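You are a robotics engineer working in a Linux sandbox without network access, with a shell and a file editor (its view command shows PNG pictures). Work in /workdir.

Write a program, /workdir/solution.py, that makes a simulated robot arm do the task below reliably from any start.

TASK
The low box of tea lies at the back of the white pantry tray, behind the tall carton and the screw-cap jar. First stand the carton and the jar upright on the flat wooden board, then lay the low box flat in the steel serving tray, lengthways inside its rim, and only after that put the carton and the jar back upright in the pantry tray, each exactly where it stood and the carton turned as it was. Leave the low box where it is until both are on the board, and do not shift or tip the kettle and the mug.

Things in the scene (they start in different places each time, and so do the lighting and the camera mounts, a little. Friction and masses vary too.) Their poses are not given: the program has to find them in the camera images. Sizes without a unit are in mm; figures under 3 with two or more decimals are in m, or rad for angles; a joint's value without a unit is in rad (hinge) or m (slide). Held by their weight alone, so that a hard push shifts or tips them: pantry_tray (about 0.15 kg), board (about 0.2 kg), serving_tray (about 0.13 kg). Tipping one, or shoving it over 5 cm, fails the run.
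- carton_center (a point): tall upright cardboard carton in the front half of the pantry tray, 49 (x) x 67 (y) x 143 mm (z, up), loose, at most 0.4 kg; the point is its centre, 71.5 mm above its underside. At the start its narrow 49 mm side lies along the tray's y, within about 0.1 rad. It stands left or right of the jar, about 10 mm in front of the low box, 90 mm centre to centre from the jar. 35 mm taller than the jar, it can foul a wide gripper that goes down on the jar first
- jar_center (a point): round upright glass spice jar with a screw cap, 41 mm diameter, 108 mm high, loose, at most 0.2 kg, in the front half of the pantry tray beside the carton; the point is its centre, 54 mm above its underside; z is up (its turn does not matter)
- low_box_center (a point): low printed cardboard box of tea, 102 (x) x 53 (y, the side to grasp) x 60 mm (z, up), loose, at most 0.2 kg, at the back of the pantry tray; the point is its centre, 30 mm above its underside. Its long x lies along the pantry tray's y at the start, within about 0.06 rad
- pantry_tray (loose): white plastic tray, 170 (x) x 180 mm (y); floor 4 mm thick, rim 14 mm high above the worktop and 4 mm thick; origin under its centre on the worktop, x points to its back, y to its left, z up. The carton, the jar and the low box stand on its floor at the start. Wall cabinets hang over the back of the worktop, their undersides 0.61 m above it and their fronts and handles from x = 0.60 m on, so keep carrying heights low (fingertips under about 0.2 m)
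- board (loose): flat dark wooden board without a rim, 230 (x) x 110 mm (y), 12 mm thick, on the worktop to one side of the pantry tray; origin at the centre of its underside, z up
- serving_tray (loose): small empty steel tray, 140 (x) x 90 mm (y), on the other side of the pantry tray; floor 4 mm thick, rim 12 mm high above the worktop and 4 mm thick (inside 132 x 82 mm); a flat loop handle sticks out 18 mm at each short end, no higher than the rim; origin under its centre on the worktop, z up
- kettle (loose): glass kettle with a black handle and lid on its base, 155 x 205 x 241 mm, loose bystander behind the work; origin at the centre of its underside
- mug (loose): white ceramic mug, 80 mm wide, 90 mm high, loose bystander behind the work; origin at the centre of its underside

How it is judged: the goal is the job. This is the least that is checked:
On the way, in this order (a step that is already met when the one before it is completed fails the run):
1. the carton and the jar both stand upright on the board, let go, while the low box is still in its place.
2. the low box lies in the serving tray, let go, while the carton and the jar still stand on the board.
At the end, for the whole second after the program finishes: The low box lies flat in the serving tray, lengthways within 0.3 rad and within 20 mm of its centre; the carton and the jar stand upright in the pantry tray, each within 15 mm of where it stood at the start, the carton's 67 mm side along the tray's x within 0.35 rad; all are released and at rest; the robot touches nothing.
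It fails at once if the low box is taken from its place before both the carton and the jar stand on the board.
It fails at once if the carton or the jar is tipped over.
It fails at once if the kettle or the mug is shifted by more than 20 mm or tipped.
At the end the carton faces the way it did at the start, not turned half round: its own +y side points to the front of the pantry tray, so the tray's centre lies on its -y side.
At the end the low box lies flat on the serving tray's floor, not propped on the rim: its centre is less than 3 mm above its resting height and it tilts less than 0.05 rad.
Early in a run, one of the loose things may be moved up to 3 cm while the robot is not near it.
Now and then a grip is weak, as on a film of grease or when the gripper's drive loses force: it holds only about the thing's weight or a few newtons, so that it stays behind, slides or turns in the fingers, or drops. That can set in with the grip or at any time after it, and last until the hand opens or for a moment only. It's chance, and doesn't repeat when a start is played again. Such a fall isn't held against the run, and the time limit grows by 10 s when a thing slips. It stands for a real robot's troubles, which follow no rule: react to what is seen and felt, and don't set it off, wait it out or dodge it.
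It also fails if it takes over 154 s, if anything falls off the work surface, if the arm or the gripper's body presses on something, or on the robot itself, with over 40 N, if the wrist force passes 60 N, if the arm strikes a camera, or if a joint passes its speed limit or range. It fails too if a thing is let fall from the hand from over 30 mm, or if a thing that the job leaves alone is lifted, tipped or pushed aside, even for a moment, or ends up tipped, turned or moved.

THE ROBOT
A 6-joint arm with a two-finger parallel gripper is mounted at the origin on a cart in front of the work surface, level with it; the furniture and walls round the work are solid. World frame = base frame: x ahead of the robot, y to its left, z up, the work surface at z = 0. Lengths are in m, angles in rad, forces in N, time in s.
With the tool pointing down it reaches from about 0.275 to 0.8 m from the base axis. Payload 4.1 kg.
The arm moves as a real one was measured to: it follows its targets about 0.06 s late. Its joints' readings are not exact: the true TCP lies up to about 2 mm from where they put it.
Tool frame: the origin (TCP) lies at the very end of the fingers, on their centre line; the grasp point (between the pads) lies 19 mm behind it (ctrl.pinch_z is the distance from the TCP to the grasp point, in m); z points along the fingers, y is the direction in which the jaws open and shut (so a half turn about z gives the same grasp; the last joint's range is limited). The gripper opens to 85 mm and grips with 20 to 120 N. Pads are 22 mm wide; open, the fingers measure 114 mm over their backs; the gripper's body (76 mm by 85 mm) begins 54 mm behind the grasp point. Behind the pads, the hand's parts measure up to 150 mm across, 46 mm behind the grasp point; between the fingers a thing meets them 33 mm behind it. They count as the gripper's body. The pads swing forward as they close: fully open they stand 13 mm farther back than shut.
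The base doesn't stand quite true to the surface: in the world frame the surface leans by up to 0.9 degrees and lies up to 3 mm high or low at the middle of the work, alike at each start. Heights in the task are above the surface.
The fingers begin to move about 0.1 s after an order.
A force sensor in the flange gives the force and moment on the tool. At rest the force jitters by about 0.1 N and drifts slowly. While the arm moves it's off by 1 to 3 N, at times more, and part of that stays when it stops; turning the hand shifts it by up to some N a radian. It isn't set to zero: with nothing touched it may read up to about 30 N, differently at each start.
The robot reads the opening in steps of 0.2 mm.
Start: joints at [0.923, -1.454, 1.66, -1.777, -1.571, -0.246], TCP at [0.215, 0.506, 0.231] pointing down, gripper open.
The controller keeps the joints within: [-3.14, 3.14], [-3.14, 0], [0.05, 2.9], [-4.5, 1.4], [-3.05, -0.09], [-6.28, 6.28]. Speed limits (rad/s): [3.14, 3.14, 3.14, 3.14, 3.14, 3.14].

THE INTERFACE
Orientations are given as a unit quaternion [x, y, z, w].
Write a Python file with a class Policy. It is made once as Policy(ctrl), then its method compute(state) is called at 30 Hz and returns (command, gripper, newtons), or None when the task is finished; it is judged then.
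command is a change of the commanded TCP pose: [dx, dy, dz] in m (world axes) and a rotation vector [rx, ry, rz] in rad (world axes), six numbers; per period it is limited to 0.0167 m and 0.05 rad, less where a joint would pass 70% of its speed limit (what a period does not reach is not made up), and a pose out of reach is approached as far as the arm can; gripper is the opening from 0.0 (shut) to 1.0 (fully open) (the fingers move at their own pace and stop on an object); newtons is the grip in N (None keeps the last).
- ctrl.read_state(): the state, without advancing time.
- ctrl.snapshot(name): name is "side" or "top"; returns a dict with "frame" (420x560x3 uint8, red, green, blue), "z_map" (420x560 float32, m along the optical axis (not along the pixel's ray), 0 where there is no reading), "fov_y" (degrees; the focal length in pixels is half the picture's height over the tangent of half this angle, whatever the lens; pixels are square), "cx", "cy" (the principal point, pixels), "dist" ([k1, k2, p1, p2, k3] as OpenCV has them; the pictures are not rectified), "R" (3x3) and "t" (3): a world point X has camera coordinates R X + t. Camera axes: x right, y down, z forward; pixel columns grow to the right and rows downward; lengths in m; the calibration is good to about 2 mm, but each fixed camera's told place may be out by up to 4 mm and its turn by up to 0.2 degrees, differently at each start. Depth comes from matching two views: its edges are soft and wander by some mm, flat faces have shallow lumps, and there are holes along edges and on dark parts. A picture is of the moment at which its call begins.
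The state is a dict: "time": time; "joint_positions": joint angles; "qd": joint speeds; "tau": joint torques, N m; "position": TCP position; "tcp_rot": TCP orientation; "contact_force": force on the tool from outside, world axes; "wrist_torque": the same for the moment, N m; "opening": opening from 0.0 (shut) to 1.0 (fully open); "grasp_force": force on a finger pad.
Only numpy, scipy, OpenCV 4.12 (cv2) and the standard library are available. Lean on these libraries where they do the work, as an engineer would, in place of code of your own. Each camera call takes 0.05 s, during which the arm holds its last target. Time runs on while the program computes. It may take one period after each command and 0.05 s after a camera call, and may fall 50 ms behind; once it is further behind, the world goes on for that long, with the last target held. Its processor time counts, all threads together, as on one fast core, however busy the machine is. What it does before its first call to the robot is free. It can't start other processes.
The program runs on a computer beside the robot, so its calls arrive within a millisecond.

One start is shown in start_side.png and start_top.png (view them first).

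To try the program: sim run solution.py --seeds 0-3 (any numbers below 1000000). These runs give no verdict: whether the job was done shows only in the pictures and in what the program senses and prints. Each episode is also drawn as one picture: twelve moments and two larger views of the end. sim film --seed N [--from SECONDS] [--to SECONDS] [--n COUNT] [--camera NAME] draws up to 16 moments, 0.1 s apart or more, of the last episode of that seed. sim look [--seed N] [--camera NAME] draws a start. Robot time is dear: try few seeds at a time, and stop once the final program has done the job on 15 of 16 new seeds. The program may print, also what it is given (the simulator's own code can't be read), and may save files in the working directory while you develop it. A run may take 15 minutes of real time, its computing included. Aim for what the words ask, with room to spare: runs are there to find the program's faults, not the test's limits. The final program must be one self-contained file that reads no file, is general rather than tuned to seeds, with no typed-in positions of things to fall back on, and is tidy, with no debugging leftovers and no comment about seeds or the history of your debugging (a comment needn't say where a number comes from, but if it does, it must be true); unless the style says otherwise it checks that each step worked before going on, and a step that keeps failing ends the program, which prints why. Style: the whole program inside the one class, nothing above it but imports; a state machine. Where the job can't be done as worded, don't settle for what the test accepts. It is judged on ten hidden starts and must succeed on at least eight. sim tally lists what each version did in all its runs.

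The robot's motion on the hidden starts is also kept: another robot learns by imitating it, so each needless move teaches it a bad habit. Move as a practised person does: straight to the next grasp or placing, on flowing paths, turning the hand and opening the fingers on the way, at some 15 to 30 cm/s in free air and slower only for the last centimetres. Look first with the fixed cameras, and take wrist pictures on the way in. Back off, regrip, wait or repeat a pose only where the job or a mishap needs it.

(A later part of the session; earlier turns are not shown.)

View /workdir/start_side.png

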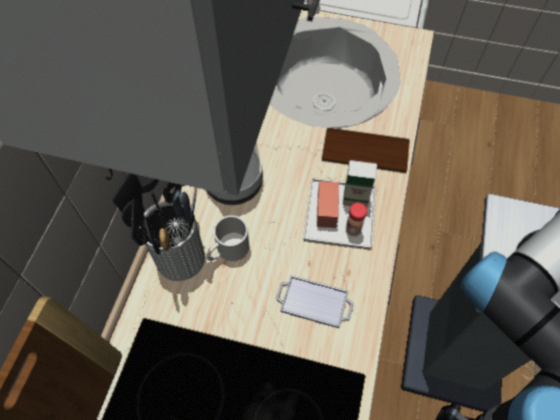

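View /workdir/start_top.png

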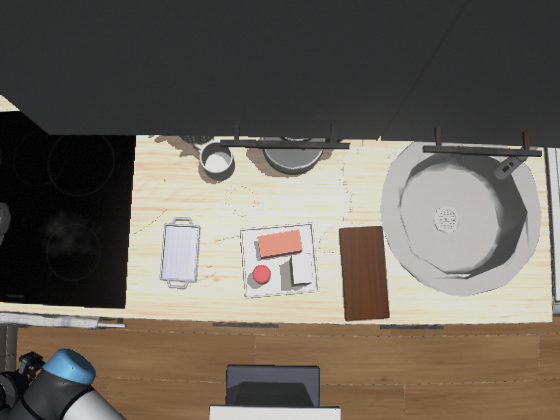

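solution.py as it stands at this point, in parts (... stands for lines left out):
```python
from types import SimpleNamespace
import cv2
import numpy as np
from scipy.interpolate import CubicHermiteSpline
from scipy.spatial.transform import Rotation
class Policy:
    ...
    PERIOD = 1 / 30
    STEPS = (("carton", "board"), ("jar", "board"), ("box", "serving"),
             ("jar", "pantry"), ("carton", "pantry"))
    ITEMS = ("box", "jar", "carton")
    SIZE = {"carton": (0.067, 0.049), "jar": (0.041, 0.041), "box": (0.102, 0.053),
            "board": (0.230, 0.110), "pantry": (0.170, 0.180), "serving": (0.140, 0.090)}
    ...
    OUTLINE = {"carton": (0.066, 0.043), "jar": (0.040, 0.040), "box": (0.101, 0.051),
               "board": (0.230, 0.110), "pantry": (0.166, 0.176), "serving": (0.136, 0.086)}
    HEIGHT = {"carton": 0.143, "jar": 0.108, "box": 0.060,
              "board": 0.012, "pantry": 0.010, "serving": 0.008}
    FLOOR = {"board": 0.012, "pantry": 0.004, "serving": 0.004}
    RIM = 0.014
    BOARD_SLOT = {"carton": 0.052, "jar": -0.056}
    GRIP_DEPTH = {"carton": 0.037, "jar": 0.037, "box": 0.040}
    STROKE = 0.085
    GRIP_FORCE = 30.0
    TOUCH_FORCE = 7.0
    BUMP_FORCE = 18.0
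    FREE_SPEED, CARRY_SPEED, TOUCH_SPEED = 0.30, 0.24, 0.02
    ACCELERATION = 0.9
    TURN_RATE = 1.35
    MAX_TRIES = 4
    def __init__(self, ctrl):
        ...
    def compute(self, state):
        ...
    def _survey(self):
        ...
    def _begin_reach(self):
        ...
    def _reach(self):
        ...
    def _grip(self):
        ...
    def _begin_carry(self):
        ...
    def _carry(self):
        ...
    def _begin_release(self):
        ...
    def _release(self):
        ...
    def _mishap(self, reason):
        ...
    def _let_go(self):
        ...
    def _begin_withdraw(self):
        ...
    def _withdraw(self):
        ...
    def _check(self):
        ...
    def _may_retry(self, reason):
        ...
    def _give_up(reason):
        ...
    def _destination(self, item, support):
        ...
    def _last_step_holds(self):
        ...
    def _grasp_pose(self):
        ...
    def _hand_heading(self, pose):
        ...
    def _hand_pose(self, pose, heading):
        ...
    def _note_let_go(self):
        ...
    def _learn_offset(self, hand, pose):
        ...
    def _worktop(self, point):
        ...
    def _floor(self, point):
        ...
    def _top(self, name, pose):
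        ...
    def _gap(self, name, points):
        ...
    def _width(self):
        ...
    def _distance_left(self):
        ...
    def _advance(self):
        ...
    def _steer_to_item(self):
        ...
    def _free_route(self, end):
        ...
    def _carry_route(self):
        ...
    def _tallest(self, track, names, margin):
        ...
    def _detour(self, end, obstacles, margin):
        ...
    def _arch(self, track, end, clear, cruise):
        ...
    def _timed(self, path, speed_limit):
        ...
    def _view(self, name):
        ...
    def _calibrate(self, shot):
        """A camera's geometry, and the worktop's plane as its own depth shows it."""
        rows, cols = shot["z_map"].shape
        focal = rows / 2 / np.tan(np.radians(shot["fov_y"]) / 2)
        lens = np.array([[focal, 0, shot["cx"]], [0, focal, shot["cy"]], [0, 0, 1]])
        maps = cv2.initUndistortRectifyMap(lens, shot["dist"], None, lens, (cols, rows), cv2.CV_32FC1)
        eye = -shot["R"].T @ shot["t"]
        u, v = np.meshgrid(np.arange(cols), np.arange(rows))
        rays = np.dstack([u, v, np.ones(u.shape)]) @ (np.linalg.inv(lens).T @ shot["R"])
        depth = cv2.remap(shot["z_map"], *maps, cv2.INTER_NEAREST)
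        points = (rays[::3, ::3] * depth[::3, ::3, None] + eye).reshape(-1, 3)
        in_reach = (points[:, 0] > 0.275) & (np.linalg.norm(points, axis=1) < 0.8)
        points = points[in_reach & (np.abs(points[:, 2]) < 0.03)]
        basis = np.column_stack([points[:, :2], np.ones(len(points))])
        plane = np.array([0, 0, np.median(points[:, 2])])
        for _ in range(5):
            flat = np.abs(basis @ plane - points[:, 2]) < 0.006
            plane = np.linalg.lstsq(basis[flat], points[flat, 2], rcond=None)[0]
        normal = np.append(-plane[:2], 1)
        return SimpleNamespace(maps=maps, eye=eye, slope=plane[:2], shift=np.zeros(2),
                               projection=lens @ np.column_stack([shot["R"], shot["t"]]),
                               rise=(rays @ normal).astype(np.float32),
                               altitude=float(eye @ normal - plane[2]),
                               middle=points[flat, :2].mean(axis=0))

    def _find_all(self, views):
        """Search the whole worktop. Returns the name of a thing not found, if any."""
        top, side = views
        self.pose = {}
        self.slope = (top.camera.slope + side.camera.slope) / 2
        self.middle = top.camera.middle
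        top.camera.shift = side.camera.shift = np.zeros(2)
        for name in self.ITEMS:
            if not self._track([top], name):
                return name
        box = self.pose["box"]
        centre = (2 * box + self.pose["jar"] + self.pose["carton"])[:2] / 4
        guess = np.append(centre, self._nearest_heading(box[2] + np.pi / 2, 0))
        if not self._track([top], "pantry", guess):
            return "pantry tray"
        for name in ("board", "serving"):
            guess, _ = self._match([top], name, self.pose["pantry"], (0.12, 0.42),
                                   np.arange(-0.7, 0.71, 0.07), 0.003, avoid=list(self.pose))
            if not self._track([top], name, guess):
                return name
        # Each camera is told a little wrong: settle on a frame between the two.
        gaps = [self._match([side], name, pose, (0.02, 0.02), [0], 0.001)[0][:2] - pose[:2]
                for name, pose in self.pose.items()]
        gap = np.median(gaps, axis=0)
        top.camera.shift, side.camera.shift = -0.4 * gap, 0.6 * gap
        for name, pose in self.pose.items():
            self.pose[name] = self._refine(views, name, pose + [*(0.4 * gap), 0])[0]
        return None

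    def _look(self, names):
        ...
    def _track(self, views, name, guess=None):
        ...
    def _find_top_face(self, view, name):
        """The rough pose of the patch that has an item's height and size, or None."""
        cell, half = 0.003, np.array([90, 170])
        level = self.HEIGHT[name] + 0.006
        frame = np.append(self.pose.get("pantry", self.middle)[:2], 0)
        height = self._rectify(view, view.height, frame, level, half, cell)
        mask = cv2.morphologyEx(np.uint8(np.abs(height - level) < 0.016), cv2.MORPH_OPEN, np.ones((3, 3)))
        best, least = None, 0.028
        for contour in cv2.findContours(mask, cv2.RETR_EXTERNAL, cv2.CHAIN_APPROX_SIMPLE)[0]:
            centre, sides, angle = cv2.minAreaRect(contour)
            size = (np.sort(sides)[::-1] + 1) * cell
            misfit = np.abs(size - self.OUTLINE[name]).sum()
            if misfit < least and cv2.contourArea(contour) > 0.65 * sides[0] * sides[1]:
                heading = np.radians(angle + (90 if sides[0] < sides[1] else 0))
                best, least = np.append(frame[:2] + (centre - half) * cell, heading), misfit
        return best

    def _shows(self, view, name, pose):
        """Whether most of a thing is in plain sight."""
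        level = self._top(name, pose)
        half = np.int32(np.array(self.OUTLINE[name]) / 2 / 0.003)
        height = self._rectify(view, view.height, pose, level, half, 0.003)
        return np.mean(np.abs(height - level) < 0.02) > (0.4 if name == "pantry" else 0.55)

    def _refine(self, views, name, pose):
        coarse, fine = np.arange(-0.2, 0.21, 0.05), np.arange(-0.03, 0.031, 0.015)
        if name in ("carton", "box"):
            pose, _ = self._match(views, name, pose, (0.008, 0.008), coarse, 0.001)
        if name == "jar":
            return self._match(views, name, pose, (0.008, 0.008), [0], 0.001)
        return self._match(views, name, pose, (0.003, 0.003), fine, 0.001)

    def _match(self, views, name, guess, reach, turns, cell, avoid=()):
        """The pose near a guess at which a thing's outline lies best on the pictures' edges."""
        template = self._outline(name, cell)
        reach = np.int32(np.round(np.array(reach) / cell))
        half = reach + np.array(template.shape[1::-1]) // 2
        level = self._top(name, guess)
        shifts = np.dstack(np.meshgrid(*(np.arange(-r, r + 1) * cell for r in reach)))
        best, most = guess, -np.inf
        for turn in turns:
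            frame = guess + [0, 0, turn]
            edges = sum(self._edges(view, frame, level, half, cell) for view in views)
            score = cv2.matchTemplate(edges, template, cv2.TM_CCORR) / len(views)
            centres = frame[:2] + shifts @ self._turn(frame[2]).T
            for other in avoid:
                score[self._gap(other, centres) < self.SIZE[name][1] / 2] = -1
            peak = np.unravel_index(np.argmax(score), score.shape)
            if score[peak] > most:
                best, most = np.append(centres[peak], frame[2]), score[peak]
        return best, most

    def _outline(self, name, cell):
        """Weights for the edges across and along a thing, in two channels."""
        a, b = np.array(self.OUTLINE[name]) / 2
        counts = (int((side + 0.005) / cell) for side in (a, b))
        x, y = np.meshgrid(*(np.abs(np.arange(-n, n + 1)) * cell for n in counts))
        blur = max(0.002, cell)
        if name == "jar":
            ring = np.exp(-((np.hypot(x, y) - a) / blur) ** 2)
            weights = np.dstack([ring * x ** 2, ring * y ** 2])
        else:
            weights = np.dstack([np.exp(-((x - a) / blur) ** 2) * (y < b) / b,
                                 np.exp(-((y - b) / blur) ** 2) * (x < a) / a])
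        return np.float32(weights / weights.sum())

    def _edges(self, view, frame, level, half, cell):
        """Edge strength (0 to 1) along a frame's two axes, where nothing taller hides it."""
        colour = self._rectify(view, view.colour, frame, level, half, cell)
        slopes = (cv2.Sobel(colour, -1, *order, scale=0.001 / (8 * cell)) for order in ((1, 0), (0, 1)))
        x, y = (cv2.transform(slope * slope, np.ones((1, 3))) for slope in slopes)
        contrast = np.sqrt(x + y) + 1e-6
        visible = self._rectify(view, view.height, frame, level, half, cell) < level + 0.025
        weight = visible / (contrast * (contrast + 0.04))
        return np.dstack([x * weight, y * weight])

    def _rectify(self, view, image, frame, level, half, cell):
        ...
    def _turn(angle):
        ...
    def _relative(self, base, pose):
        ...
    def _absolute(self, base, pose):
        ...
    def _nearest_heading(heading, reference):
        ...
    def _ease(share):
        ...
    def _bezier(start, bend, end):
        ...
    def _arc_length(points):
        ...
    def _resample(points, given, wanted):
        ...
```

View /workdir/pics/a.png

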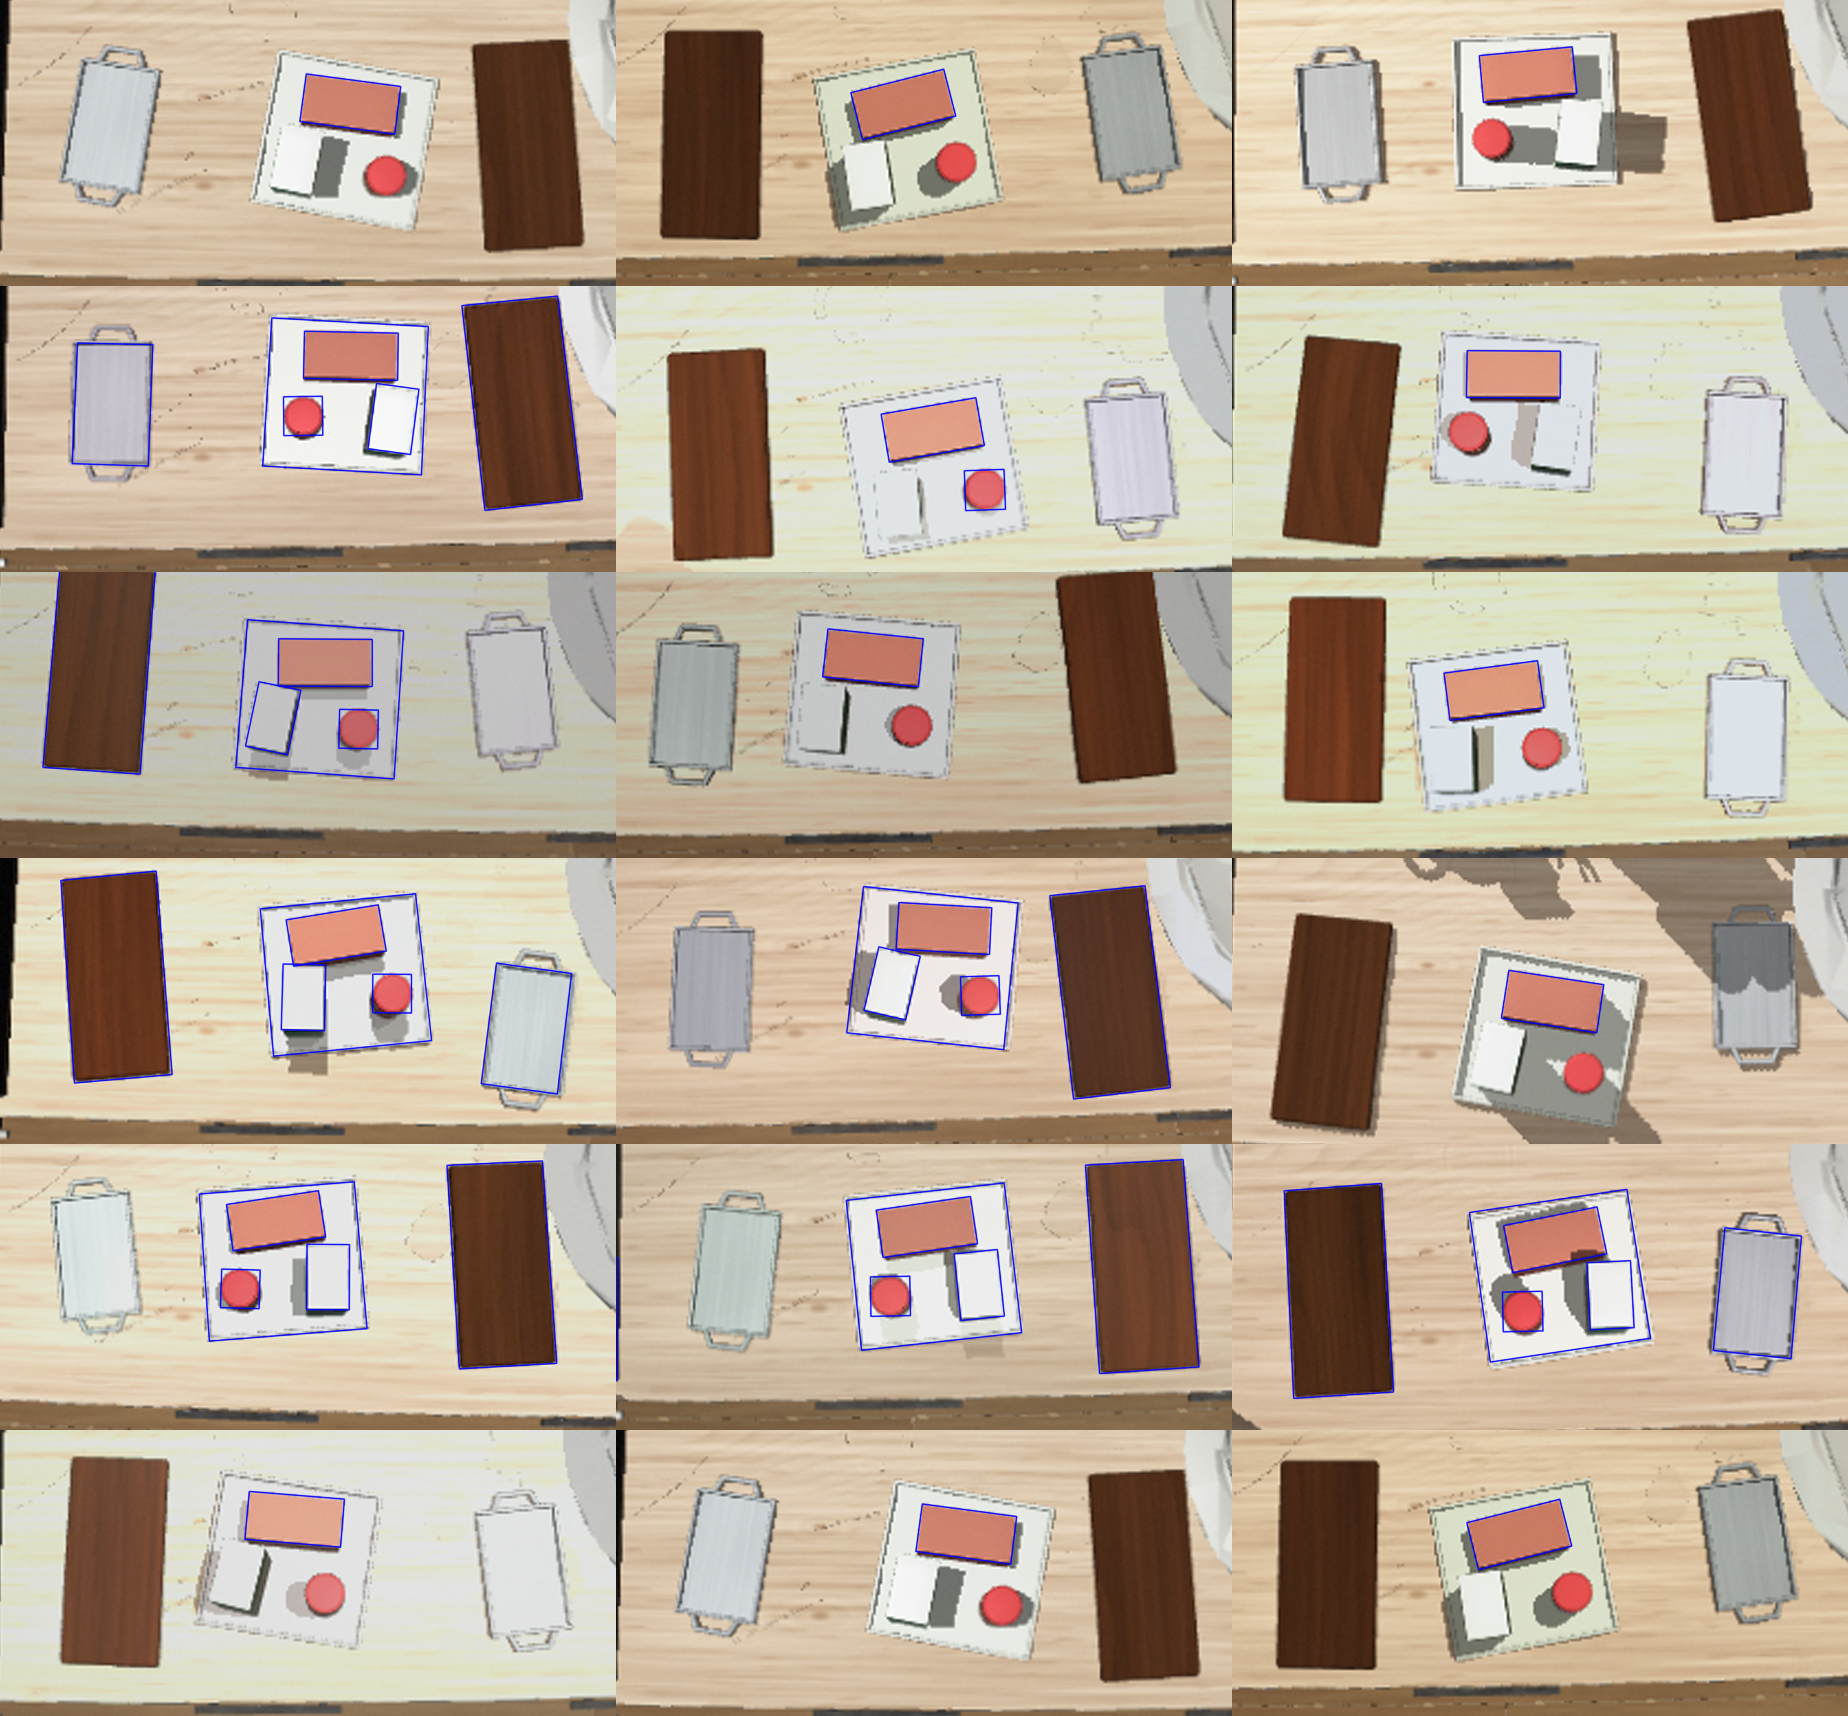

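```bash
cd /workdir; cat > ed.py <<'E'
def sub(a,b,fn='/workdir/solution.py'):
    s=open(fn).read(); assert s.count(a)==1,(s.count(a),a); open(fn,'w').write(s.replace(a,b))
def between(a,b,new,fn='/workdir/solution.py'):
    s=open(fn).read(); assert s.count(a)==1,a; i=s.index(a); j=s.index(b,i); open(fn,'w').write(s[:i]+new+s[j:])
E
cat > e1.py <<'E'
from ed import *
between('    def _match(','    def _edges(','''    def _match(self, views, name, guess, reach, turns, cell, avoid=()):
        """The pose near a guess at which a thing's outline lies best on the pictures' edges."""
        reach = np.int32(np.round(np.array(reach) / cell))
        radii = np.array(self.OUTLINE[name]) / 2 / cell
        half = reach + np.int32(radii + 0.008 / cell)
        level = self._top(name, guess)
        blur = (0.003 if name in self.FLOOR else 0.0015) / cell
        shifts = np.dstack(np.meshgrid(*(np.arange(-r, r + 1) * cell for r in reach)))
        best, most = guess, -np.inf
        for turn in turns:
            frame = guess + [0, 0, turn]
            edges = sum(self._edges(view, frame, level, half, cell) for view in views) / len(views)
            score = self._outline_score(name, cv2.GaussianBlur(edges, None, blur), radii, reach)
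            centres = frame[:2] + shifts @ self._turn(frame[2]).T
            for other in avoid:
                score[self._gap(other, centres) < self.SIZE[name][1] / 2] = -1
            peak = np.unravel_index(np.argmax(score), score.shape)
            if score[peak] > most:
                best, most = np.append(centres[peak], frame[2]), score[peak]
        return best, most

    def _outline_score(self, name, edges, radii, reach):
        """Mean edge strength round the outline, for each shift from the patch's middle."""
        middle = (np.array(edges.shape[1::-1]) - 1) / 2

        def shifted(image, direction):
            return cv2.getRectSubPix(image, (2 * reach + 1).tolist(), (middle + radii * direction).tolist())

        across, along = cv2.split(edges)
        if name == "jar":
            spokes = [(np.cos(a), np.sin(a)) for a in np.linspace(0, 2 * np.pi, 24, endpoint=False)]
            return np.mean([shifted(c * c * across + s * s * along, (c, s)) for c, s in spokes], axis=0)
        length, width = (2 * np.int32(0.9 * radii) + 1).tolist()
        ends, flanks = cv2.blur(across, (1, width)), cv2.blur(along, (length, 1))
        sides = np.array([shifted(ends, (1, 0)), shifted(ends, (-1, 0)),
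                          shifted(flanks, (0, 1)), shifted(flanks, (0, -1))])
        # Depth does not single out the flat things, so they must show all four sides.
        return np.prod(sides + 0.01, axis=0) ** 0.25 if name in self.FLOOR else sides.mean(axis=0)

''')
sub('''        half = np.int32(np.array(self.OUTLINE[name]) / 2 / 0.003)
''','''        ragged = 0.008 if name in self.ITEMS else 0
        half = np.int32((np.array(self.OUTLINE[name]) / 2 - ragged) / 0.003)
''')
sub("size = (np.sort(sides)[::-1] + 1) * cell","size = (np.sort(sides)[::-1] + 2) * cell")
sub('''        points = points[in_reach & (np.abs(points[:, 2]) < 0.03)]
''','''        low = in_reach & (np.abs(points[:, 2]) < 0.03)
        colours = cv2.remap(shot["frame"], *maps, cv2.INTER_NEAREST)[::3, ::3].reshape(-1, 3)[low]
        oddness = np.linalg.norm(colours - np.median(colours, axis=0), axis=1)
        points = points[low][oddness < np.median(oddness)]
''')
sub("np.arange(-0.7, 0.71, 0.07), 0.003, avoid","np.arange(-0.7, 0.71, 0.1), 0.004, avoid")
E
python3 e1.py; python3 off.py | cut -c1-170
```

View /workdir/pics/a.png

```text
Traceback (most recent call last):
  File "/workdir/off.py", line 21, in <module>
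    r=p._find_all(V);print(i,r,round(time.process_time()-t,2),'slope',p.slope,p.middle,'gap',p.cameras['side'].shift/.6)
  File "/workdir/solution.py", line 452, in _find_all
    if not self._track([top], name):
           ~~~~~~~~~~~^^^^^^^^^^^^^
  File "/workdir/solution.py", line 495, in _track
    pose, score = self._refine(views, name, guess)
                  ~~~~~~~~~~~~^^^^^^^^^^^^^^^^^^^^
  File "/workdir/solution.py", line 532, in _refine
    return self._match(views, name, pose, (0.008, 0.008), [0], 0.001)
           ~~~~~~~~~~~^^^^^^^^^^^^^^^^^^^^^^^^^^^^^^^^^^^^^^^^^^^^^^^
  File "/workdir/solution.py", line 547, in _match
    score = self._outline_score(name, cv2.GaussianBlur(edges, None, blur), radii, reach)
  File "/workdir/solution.py", line 566, in _outline_score
    return np.mean([shifted(c * c * across + s * s * along, (c, s)) for c, s in spokes], axis=0)
                    ~~~~~~~^^^^^^^^^^^^^^^^^^^^^^^^^^^^^^^^^^^^^^^^
  File "/workdir/solution.py", line 561, in shifted
    return cv2.getRectSubPix(image, (2 * reach + 1).tolist(), (middle + radii * direction).tolist())
           ~~~~~~~~~~~~~~~~~^^^^^^^^^^^^^^^^^^^^^^^^^^^^^^^^^^^^^^^^^^^^^^^^^^^^^^^^^^^^^^^^^^^^^^^^
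cv2.error: OpenCV(4.12.0) /io/opencv/modules/imgproc/src/samplers.cpp:420: error: (-210:Unsupported format or combination of formats) Unsupported combination of input and output formats in function 'getRectSubPix'
```

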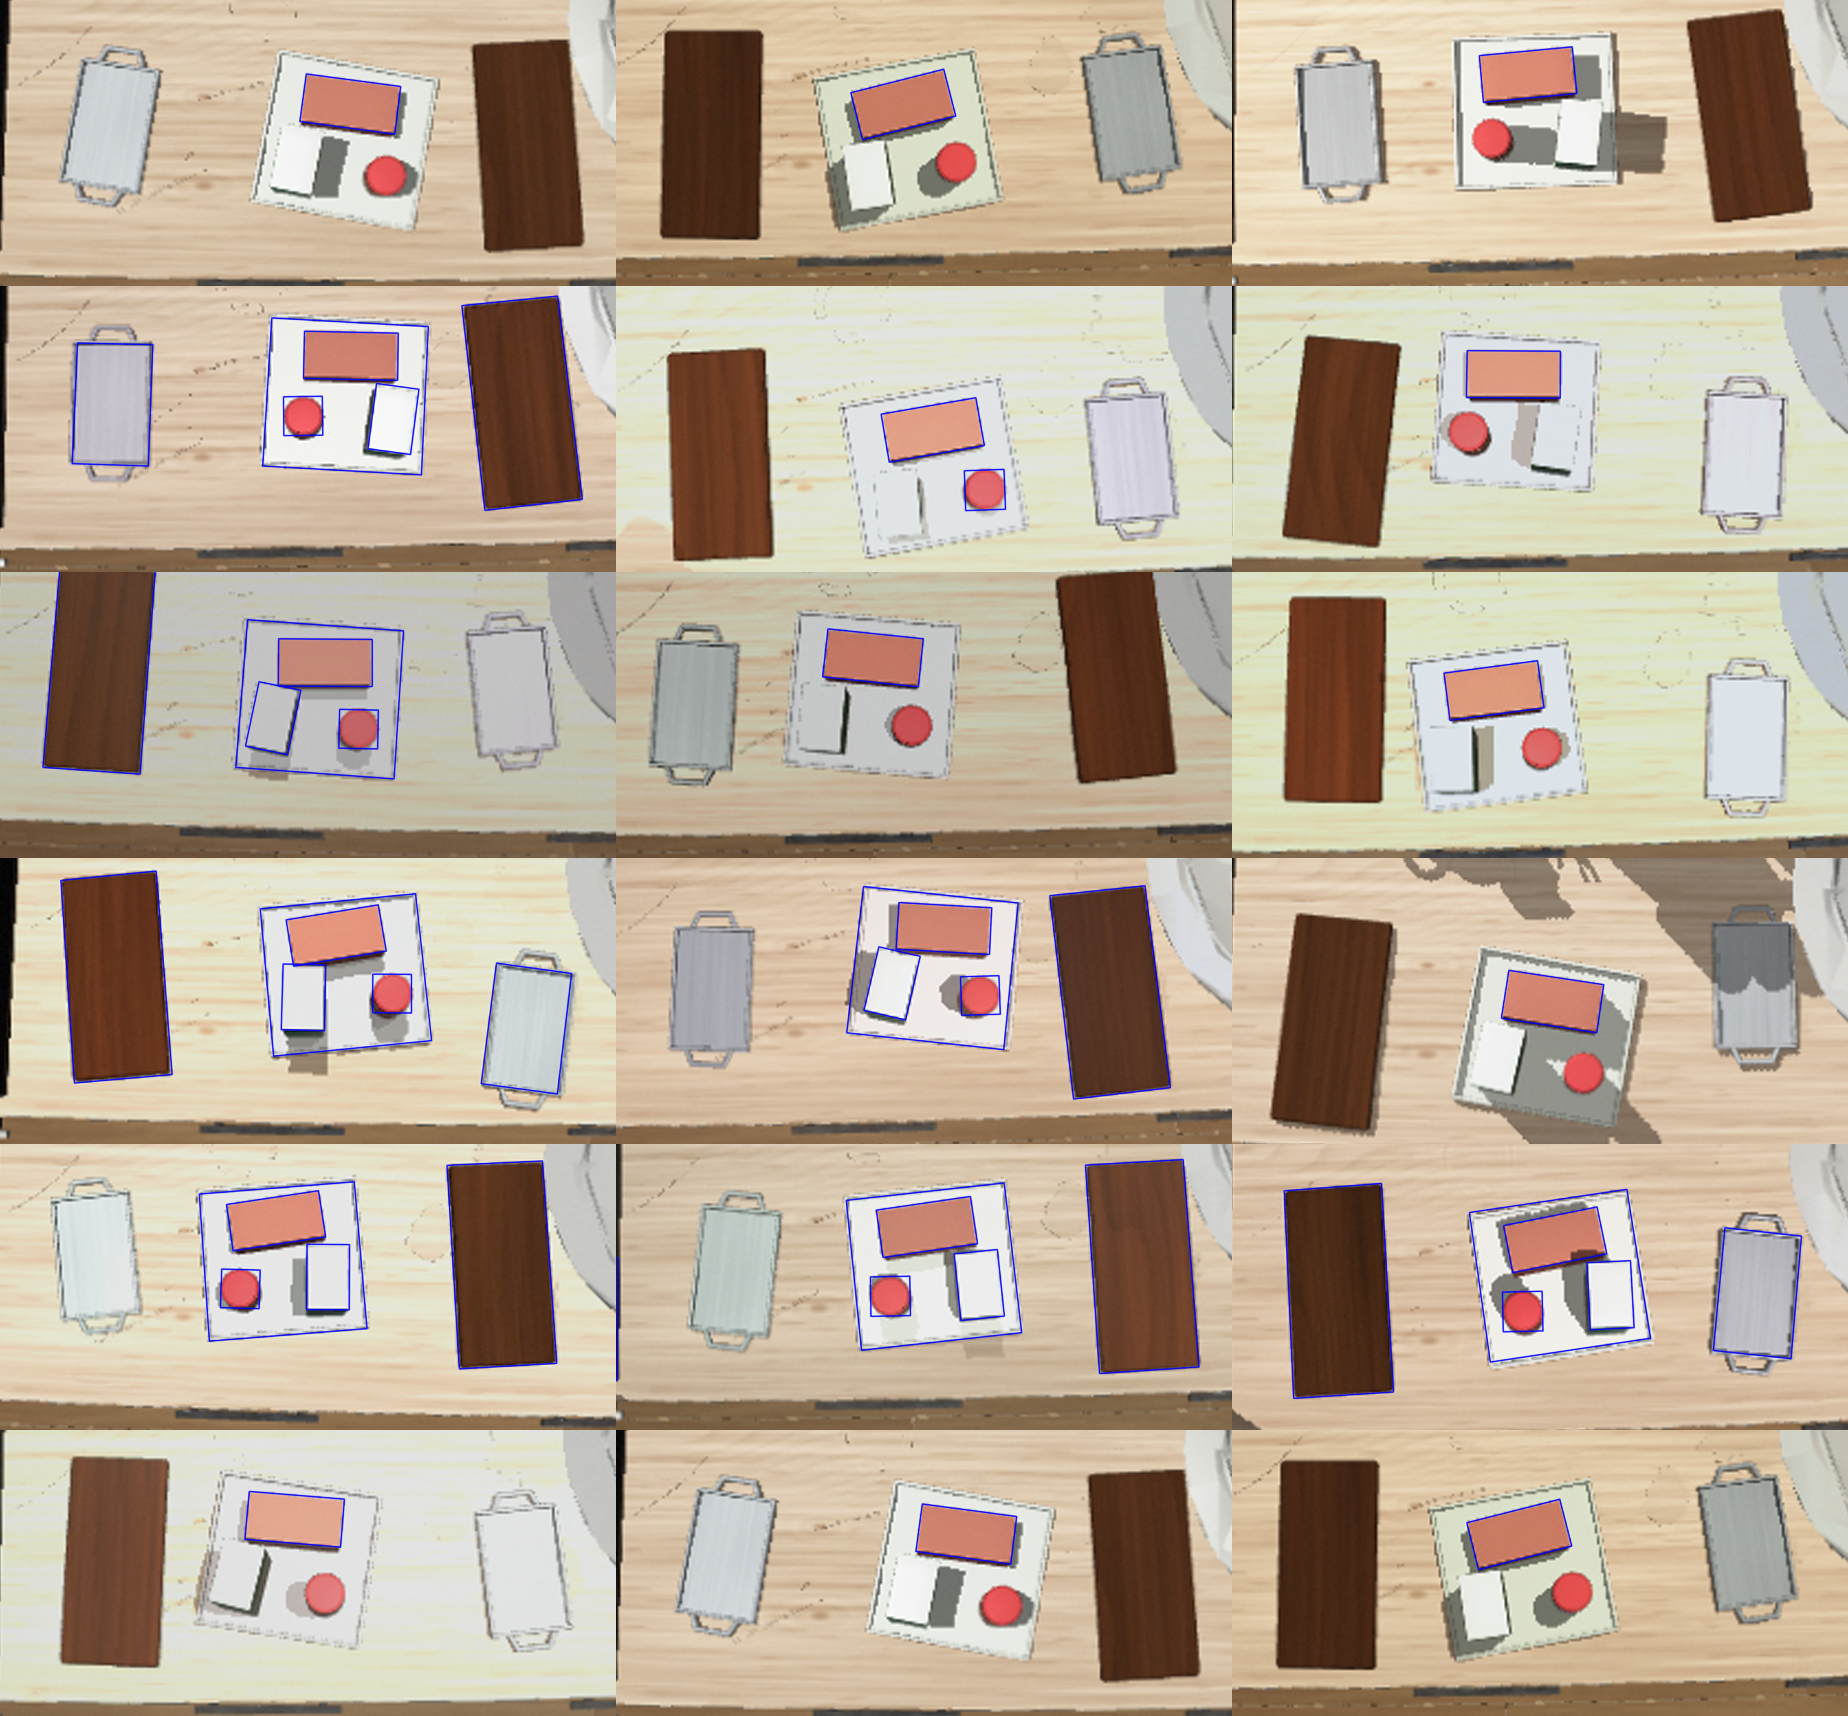

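```bash
cd /workdir; python3 - <<'E'
from ed import *
sub("            return cv2.getRectSubPix(image, (2 * reach + 1).tolist(), (middle + radii * direction).tolist())","""            centre = middle + radii * direction
            return cv2.getRectSubPix(np.float32(image), (2 * reach + 1).tolist(), centre.tolist())""")
E
python3 off.py | cut -c1-170
```

```text
0 None 0.96 slope [-0.0051  0.0065] [ 0.5285 -0.0111] gap [-0.0055  0.0086]
        box [ 0.5424 -0.0036  1.4488] again [ 0.    -0.     0.007] side-top [-0.    -0.001  0.   ] 0.69 0.65 [1, 1] [[0.001, -0.001], [-0.001, 0.006]]
        jar [ 0.4658 -0.0382  1.5708] again [ 0.    -0.     0.785] side-top [ 0.001 -0.001  0.   ] 0.58 0.55 [1, 1] [[0.002, -0.001], [0.004, 0.007]]
     carton [ 0.4807  0.0517 -0.1831] again [-0.    -0.001 -0.014] side-top [ 0.001 -0.001 -0.015] 0.55 0.69 [1, 1] [[0.001, -0.002], [-0.001, 0.005]]
     pantry [ 0.5073 -0.0002 -0.172 ] again [ 0.  0. -0.] side-top [-0.001  0.     0.015] 0.50 0.42 [1, 1] 
      board [ 0.5028 -0.2004  0.048 ] again [ 0.  0. -0.] side-top [0.001 0.003 0.015] 0.72 0.76 [1, 1] 
    serving [ 0.5219  0.2595 -0.152 ] again [ 0.  0. -0.] side-top [-0.001  0.     0.   ] 0.55 0.48 [1, 1] 
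1 None 0.99 slope [-0.0021  0.0045] [ 0.5318 -0.0359] gap [ 0.003  -0.0045]
        box [ 0.5157  0.04   -1.3584] again [0.001 0.    0.008] side-top [ 0.001 -0.002  0.   ] 0.67 0.69 [1, 1] [[-0.001, 0.001], [0.001, 0.007]]
        jar [ 0.4525 -0.0127  0.    ] again [-0.001 -0.     0.   ] side-top [0.    0.001 0.   ] 0.58 0.56 [1, 1] [[0.003, -0.0], [0.005, 0.009]]
     carton [0.4401 0.0747 0.145 ] again [-0.   -0.   -0.01] side-top [-0.001  0.001  0.015] 0.68 0.67 [1, 1] [[-0.002, 0.0], [0.002, 0.008]]
     pantry [0.4797 0.0396 0.1274] again [ 0.  0. -0.] side-top [-0.003 -0.    -0.03 ] 0.54 0.44 [1, 1] 
      board [ 0.49    0.2526 -0.0226] again [ 0.  0. -0.] side-top [0.    0.002 0.   ] 0.73 0.76 [1, 1] 
    serving [ 0.5043 -0.2094  0.1274] again [ 0.  0. -0.] side-top [ 0.    -0.003  0.   ] 0.59 0.50 [1, 1] 
2 None 0.74 slope [0.0001 0.0067] [ 0.5237 -0.0316] gap [0.0022 0.0101]
        box [ 0.5596  0.0443 -1.5058] again [-0. -0.  0.] side-top [-0.002 -0.002  0.   ] 0.69 0.68 [1, 1] [[0.001, -0.001], [0.0, 0.004]]
        jar [0.4886 0.0824 1.5708] again [ 0.001 -0.     1.571] side-top [ 0.    -0.001  0.   ] 0.57 0.56 [1, 1] [[-0.003, 0.0], [-0.0, 0.005]]
     carton [ 0.4913 -0.0065 -0.1   ] again [-0.001 -0.     0.009] side-top [-0.    -0.002 -0.035] 0.66 0.59 [1, 1] [[-0.004, -0.001], [0.0, 0.008]]
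     pantry [ 0.5243  0.0376 -0.    ] again [ 0.  0. -0.] side-top [-0.     0.003  0.03 ] 0.59 0.33 [1, 1] 
      board [ 0.513  -0.2007  0.1   ] again [ 0.  0. -0.] side-top [0.001 0.003 0.   ] 0.71 0.75 [1, 1] 
    serving [0.5152 0.259  0.05  ] again [ 0.  0. -0.] side-top [-0.     0.001  0.015] 0.60 0.42 [1, 1] 
3 None 0.86 slope [-0.0013  0.001 ] [ 0.5284 -0.008 ] gap [0.0001 0.002 ]
        box [ 0.5619 -0.0178  1.5358] again [ 0.     0.    -0.013] side-top [-0.    -0.001  0.   ] 0.74 0.71 [1, 1] [[-0.002, -0.0], [-0.002, 0.007]]
        jar [0.495  0.0338 0.    ] again [-0.    -0.     1.571] side-top [0.001 0.    0.   ] 0.59 0.57 [1, 1] [[-0.004, 0.001], [-0.002, 0.008]]
     carton [ 0.488  -0.0562 -0.1687] again [-0.     0.     0.017] side-top [-0.001 -0.003 -0.015] 0.57 0.76 [1, 1] [[-0.002, 0.005], [-0.001, 0.011]]
     pantry [ 0.5257 -0.0119 -0.07  ] again [ 0.  0. -0.] side-top [ 0.001 -0.    -0.015] 0.51 0.39 [1, 1] 
      board [ 0.5127 -0.2093  0.08  ] again [ 0.  0. -0.] side-top [-0.     0.003  0.   ] 0.71 0.67 [1, 1] 
    serving [ 0.5188  0.2511 -0.035 ] again [ 0.  0. -0.] side-top [ 0.001  0.002 -0.015] 0.58 0.50 [1, 1] 
4 None 0.95 slope [-0.0051  0.0056] [ 0.5373 -0.0416] gap [0.005  0.0014]
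        box [ 0.5104  0.0112 -1.4284] again [ 0.    -0.001 -0.012] side-top [0.001 0.    0.015] 0.64 0.66 [1, 1] [[-0.001, 0.001], [0.002, 0.005]]
        jar [ 0.4458 -0.0385  0.    ] again [-0.  0.  0.] side-top [0.001 0.    0.   ] 0.57 0.55 [1, 1] [[-0.004, -0.001], [0.001, 0.012]]
     carton [0.4354 0.0477 0.0593] again [ 0.    -0.     0.021] side-top [-0.001  0.002 -0.05 ] 0.40 0.56 [1, 1] [[-0.002, 0.003], [-0.002, 0.005]]
     pantry [0.4721 0.011  0.1424] again [ 0.  0. -0.] side-top [-0.001 -0.    -0.03 ] 0.38 0.33 [1, 1] 
      board [0.4932 0.2451 0.0274] again [ 0.  0. -0.] side-top [-0.002  0.002  0.   ] 0.70 0.72 [1, 1] 
    serving [ 0.4761 -0.2051  0.0474] again [ 0.  0. -0.] side-top [0.002 0.003 0.015] 0.54 0.46 [1, 1] 
5 None 0.99 slope [-0.0011  0.0056] [ 0.5377 -0.0395] gap [0.0011 0.0025]
        box [0.5522 0.0528 1.5408] again [-0.     0.     0.003] side-top [-0.    -0.001  0.   ] 0.68 0.69 [1, 1] [[0.001, 0.002], [-0.0, 0.005]]
        jar [0.4877 0.1    0.    ] again [-0.    -0.     1.571] side-top [-0.002  0.     0.   ] 0.57 0.57 [1, 1] [[-0.002, -0.003], [0.001, 0.003]]
     carton [ 0.4796  0.0095 -0.1394] again [-0.    -0.001 -0.011] side-top [-0.002 -0.001 -0.03 ] 0.52 0.51 [1, 1] [[-0.001, -0.001], [-0.002, 0.005]]
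     pantry [ 0.516   0.0524 -0.08  ] again [ 0.     0.001 -0.   ] side-top [0.    0.    0.015] 0.46 0.38 [1, 1] 
      board [ 0.4867  0.2494 -0.115 ] again [ 0.  0. -0.] side-top [0.    0.001 0.   ] 0.71 0.76 [1, 1] 
    serving [ 0.4631 -0.2005 -0.08  ] again [ 0.  0. -0.] side-top [0.001 0.002 0.   ] 0.56 0.47 [1, 1] 
6 None 0.93 slope [0.0007 0.0043] [ 0.5219 -0.0445] gap [0.0008 0.0065]
        box [ 0.5367 -0.0004  1.5708] again [ 0.001 -0.     0.023] side-top [-0.001 -0.001  0.015] 0.67 0.67 [1, 1] [[-0.0, 0.001], [0.001, 0.006]]
        jar [ 0.4647 -0.0369  1.5708] again [-0.  0.  0.] side-top [0.    0.001 0.   ] 0.55 0.56 [1, 1] [[0.003, 0.002], [-0.002, 0.006]]
     carton [ 0.4725  0.0512 -0.18  ] again [ 0.     0.001 -0.006] side-top [0.003 0.001 0.   ] 0.56 0.65 [1, 1] [[-0.002, 0.002], [0.004, 0.007]]
     pantry [ 0.5017  0.0053 -0.05  ] again [ 0.  0. -0.] side-top [-0.001  0.     0.   ] 0.47 0.45 [1, 1] 
      board [ 0.5301  0.2532 -0.035 ] again [ 0.  0. -0.] side-top [ 0.001  0.001 -0.015] 0.69 0.75 [1, 1] 
    serving [ 0.5143 -0.2121  0.115 ] again [ 0.  0. -0.] side-top [ 0.    -0.003 -0.015] 0.53 0.46 [1, 1] 
7 None 0.89 slope [-0.0013  0.0058] [ 0.5252 -0.0236] gap [-0.0016  0.0041]
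        box [0.542 0.059 1.459] again [ 0.    -0.     0.003] side-top [-0.    -0.002  0.   ] 0.71 0.68 [1, 1] [[0.002, 0.001], [-0.002, 0.005]]
        jar [0.469  0.0201 0.    ] again [ 0.    -0.     1.571] side-top [ 0.001 -0.001  0.   ] 0.59 0.55 [1, 1] [[0.0, -0.004], [0.0, 0.007]]
     carton [ 0.4785  0.1074 -0.085 ] again [-0.  0.  0.] side-top [-0.001 -0.001 -0.02 ] 0.54 0.62 [1, 1] [[-0.0, 0.001], [-0.0, 0.007]]
     pantry [ 0.5069  0.0615 -0.0968] again [ 0.  0. -0.] side-top [0.001 0.001 0.   ] 0.46 0.44 [1, 1] 
      board [ 0.5245 -0.2061  0.0732] again [ 0.  0. -0.] side-top [-0.     0.001  0.015] 0.71 0.71 [1, 1] 
    serving [ 0.4988  0.257  -0.0618] again [ 0.  0. -0.] side-top [ 0.     0.001 -0.015] 0.58 0.50 [1, 1] 
8 None 0.94 slope [-0.0036  0.0048] [ 0.5376 -0.0453] gap [ 0.0002 -0.003 ]
        box [ 0.5238  0.0663 -1.4942] again [-0.001  0.     0.014] side-top [ 0.002 -0.003 -0.03 ] 0.67 0.64 [1, 1] [[0.0, 0.003], [-0.003, 0.007]]
        jar [0.4582 0.018  0.    ] again [0. 0. 0.] side-top [0. 0. 0.] 0.58 0.54 [1, 1] [[-0.004, -0.002], [-0.002, 0.007]]
     carton [0.4497 0.1065 0.03  ] again [-0.     0.001 -0.012] side-top [-0.001 -0.003 -0.005] 0.51 0.56 [1, 1] [[-0.003, -0.0], [-0.001, 0.004]]
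     pantry [0.4873 0.0659 0.0916] again [ 0.  0. -0.] side-top [ 0.     0.    -0.015] 0.44 0.41 [1, 1] 
      board [ 0.5231  0.2461 -0.0284] again [ 0.  0. -0.] side-top [0. 0. 0.] 0.72 0.73 [1, 1] 
    serving [ 0.4673 -0.2096 -0.0734] again [ 0.  0. -0.] side-top [0.001 0.001 0.   ] 0.54 0.42 [1, 1] 
9 None 0.97 slope [0.     0.0059] [ 0.5219 -0.0299] gap [-0.0041  0.0079]
        box [ 0.5621  0.0129 -1.3952] again [0.    0.    0.003] side-top [0.    0.    0.015] 0.68 0.64 [1, 1] [[-0.003, -0.0], [0.002, 0.003]]
        jar [ 0.4952 -0.0457  0.    ] again [0. 0. 0.] side-top [0.    0.001 0.   ] 0.57 0.55 [1, 1] [[0.001, -0.004], [-0.001, 0.008]]
     carton [ 0.4882  0.0453 -0.    ] again [ 0.    -0.001  0.015] side-top [ 0.001 -0.001  0.05 ] 0.59 0.59 [1, 1] [[-0.004, 0.004], [-0.003, 0.004]]
     pantry [0.5232 0.0039 0.0956] again [ 0.  0. -0.] side-top [-0.001  0.001  0.   ] 0.53 0.46 [1, 1] 
      board [0.5197 0.2597 0.0956] again [ 0.  0. -0.] side-top [-0.001 -0.     0.015] 0.72 0.72 [1, 1] 
    serving [ 0.4633 -0.2039 -0.1394] again [ 0.  0. -0.] side-top [ 0.002 -0.002  0.015] 0.58 0.51 [1, 1] 
10 None 0.96 slope [-0.0042  0.0073] [0.5386 0.0079] gap [-0.0006  0.0072]
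        box [ 0.5631 -0.0124  1.4858] again [ 0.001 -0.    -0.015] side-top [-0.001 -0.002 -0.015] 0.67 0.66 [1, 1] [[-0.001, 0.002], [-0.003, 0.004]]
        jar [ 0.4868 -0.0467  1.5708] again [0. 0. 0.] side-top [0.    0.001 0.   ] 0.57 0.51 [1, 1] [[-0.0, 0.001], [0.001, 0.007]]
     carton [ 0.4996  0.0431 -0.245 ] again [ 0.     0.    -0.007] side-top [0.   0.   0.03] 0.66 0.67 [1, 1] [[-0.004, 0.002], [-0.005, 0.005]]
     pantry [ 0.5271 -0.0034 -0.135 ] again [ 0.  0. -0.] side-top [-0.001 -0.002 -0.015] 0.51 0.37 [1, 1] 
      board [ 0.494 -0.199  0.08 ] again [ 0.  0. -0.] side-top [-0.     0.001  0.   ] 0.70 0.71 [1, 1] 
    serving [ 0.5079  0.2484 -0.055 ] again [ 0.  0. -0.] side-top [0.    0.    0.015] 0.50 0.49 [1, 1] 
11 None 0.97 slope [-0.0028  0.0049] [ 0.5026 -0.0478] gap [0.0112 0.0035]
        box [0.5101 0.0143 1.4203] again [0.001 0.    0.013] side-top [ 0.001 -0.001  0.   ] 0.68 0.58 [1, 1] [[-0.001, -0.0], [0.001, 0.005]]
        jar [ 0.4346 -0.0169  0.    ] again [-0.001 -0.     0.   ] side-top [ 0.    -0.001  0.   ] 0.56 0.50 [1, 1] [[-0.001, -0.002], [-0.001, 0.006]]
     carton [ 0.4486  0.0665 -0.215 ] again [ 0.001 -0.     0.005] side-top [-0.001 -0.001  0.   ] 0.57 0.78 [1, 1] [[-0.003, -0.001], [0.001, 0.01]]
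     pantry [ 0.474   0.0191 -0.1505] again [ 0.  0. -0.] side-top [-0.001  0.001  0.015] 0.54 0.40 [1, 1] 
      board [ 0.4886  0.2555 -0.0805] again [ 0.     0.    -0.015] side-top [0.    0.    0.015] 0.73 0.72 [1, 1] 
    serving [ 0.5339 -0.2092  0.0345] again [ 0.  0. -0.] side-top [ 0.002 -0.001 -0.045] 0.52 0.33 [1, 1] 
12 None 0.79 slope [0.0009 0.0052] [ 0.5261 -0.0133] gap [0.0009 0.0011]
        box [ 0.5618  0.0511 -1.3964] again [0.    0.001 0.006] side-top [ 0.    -0.001  0.   ] 0.69 0.70 [1, 1] [[-0.001, -0.0], [-0.002, 0.005]]
        jar [0.483  0.0851 1.5708] again [0.001 0.    1.571] side-top [-0.001  0.     0.   ] 0.58 0.59 [1, 1] [[0.003, -0.002], [0.003, 0.01]]
     carton [ 0.4959 -0.0042  0.035 ] again [-0. -0.  0.] side-top [-0.003 -0.001  0.   ] 0.57 0.53 [1, 1] [[-0.005, -0.002], [-0.001, 0.004]]
     pantry [0.5251 0.0452 0.1044] again [ 0.  0. -0.] side-top [0.001 0.    0.015] 0.49 0.40 [1, 1] 
      board [ 0.526  -0.2019  0.0694] again [ 0.  0. -0.] side-top [0.001 0.001 0.   ] 0.71 0.77 [1, 1] 
    serving [0.5221 0.2558 0.1394] again [ 0.    -0.001 -0.   ] side-top [-0.002  0.002  0.015] 0.52 0.50 [1, 1] 
13 None 0.84 slope [-0.0007  0.0044] [ 0.5281 -0.0026] gap [-0.0044  0.0014]
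        box [ 0.5387  0.0308 -1.4558] again [ 0.    -0.001 -0.   ] side-top [ 0.001 -0.002  0.   ] 0.71 0.66 [1, 1] [[0.0, -0.001], [0.0, 0.003]]
        jar [0.4643 0.0674 0.    ] again [-0.    -0.     1.571] side-top [-0.001  0.     0.   ] 0.58 0.57 [1, 1] [[0.002, -0.003], [0.001, 0.006]]
     carton [ 0.4719 -0.0225  0.085 ] again [-0.     0.    -0.009] side-top [ 0.    -0.001  0.015] 0.57 0.62 [1, 1] [[-0.001, 0.0], [-0.002, 0.008]]
     pantry [0.5025 0.0259 0.095 ] again [ 0.  0. -0.] side-top [0.001 0.    0.03 ] 0.51 0.40 [1, 1] 
      board [ 0.496  -0.2054  0.03  ] again [ 0.  0. -0.] side-top [-0.001  0.001  0.015] 0.69 0.76 [1, 1] 
    serving [ 0.4985  0.2437 -0.105 ] again [ 0.  0. -0.] side-top [-0.001  0.001  0.015] 0.52 0.49 [1, 1] 
14 None 0.9 slope [-0.0029  0.0051] [ 0.5379 -0.0298] gap [ 0.0045 -0.0035]
        box [ 0.5571  0.0144 -1.3906] again [ 0.    -0.    -0.007] side-top [ 0.    -0.001 -0.015] 0.62 0.66 [1, 1] [[0.0, -0.001], [-0.001, 0.009]]
        jar [0.4787 0.0477 1.5708] again [0.    0.001 1.571] side-top [0.001 0.001 0.   ] 0.58 0.58 [1, 1] [[0.001, 0.002], [0.001, 0.008]]
     carton [ 0.4912 -0.0383  0.03  ] again [-0.    -0.    -0.009] side-top [0. 0. 0.] 0.60 0.67 [1, 1] [[-0.001, 0.001], [-0.001, 0.007]]
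     pantry [0.5219 0.0107 0.1301] again [ 0.  0. -0.] side-top [0.002 0.    0.   ] 0.50 0.51 [1, 1] 
      board [0.5134 0.2545 0.0601] again [ 0.  0. -0.] side-top [-0.     0.002  0.   ] 0.72 0.76 [1, 1] 
    serving [ 0.499  -0.2059 -0.1349] again [-0.001  0.     0.015] side-top [-0.001 -0.002 -0.015] 0.59 0.48 [1, 1] 
15 None 0.84 slope [-0.0058  0.006 ] [ 0.5326 -0.028 ] gap [-0.0019  0.0026]
        box [0.5459 0.0476 1.4708] again [0.001 0.    0.   ] side-top [-0.002 -0.002 -0.015] 0.62 0.68 [1, 1] [[0.002, -0.0], [-0.004, 0.007]]
        jar [0.4658 0.0165 1.5708] again [ 0.001 -0.     0.   ] side-top [0.    0.001 0.   ] 0.56 0.57 [1, 1] [[0.003, 0.0], [-0.003, 0.005]]
     carton [ 0.485   0.1012 -0.2501] again [0.    0.    0.003] side-top [ 0.001 -0.     0.05 ] 0.60 0.67 [1, 1] [[-0.005, -0.001], [-0.001, 0.009]]
     pantry [ 0.5075  0.0573 -0.165 ] again [ 0.  0. -0.] side-top [ 0.001 -0.001  0.   ] 0.42 0.45 [1, 1] 
      board [ 0.508   0.2487 -0.045 ] again [ 0.  0. -0.] side-top [ 0.001  0.001 -0.015] 0.68 0.75 [1, 1] 
    serving [ 0.4944 -0.1986  0.105 ] again [ 0.  0. -0.] side-top [-0.     0.002  0.   ] 0.50 0.48 [1, 1] 
0.3065114840000014
```

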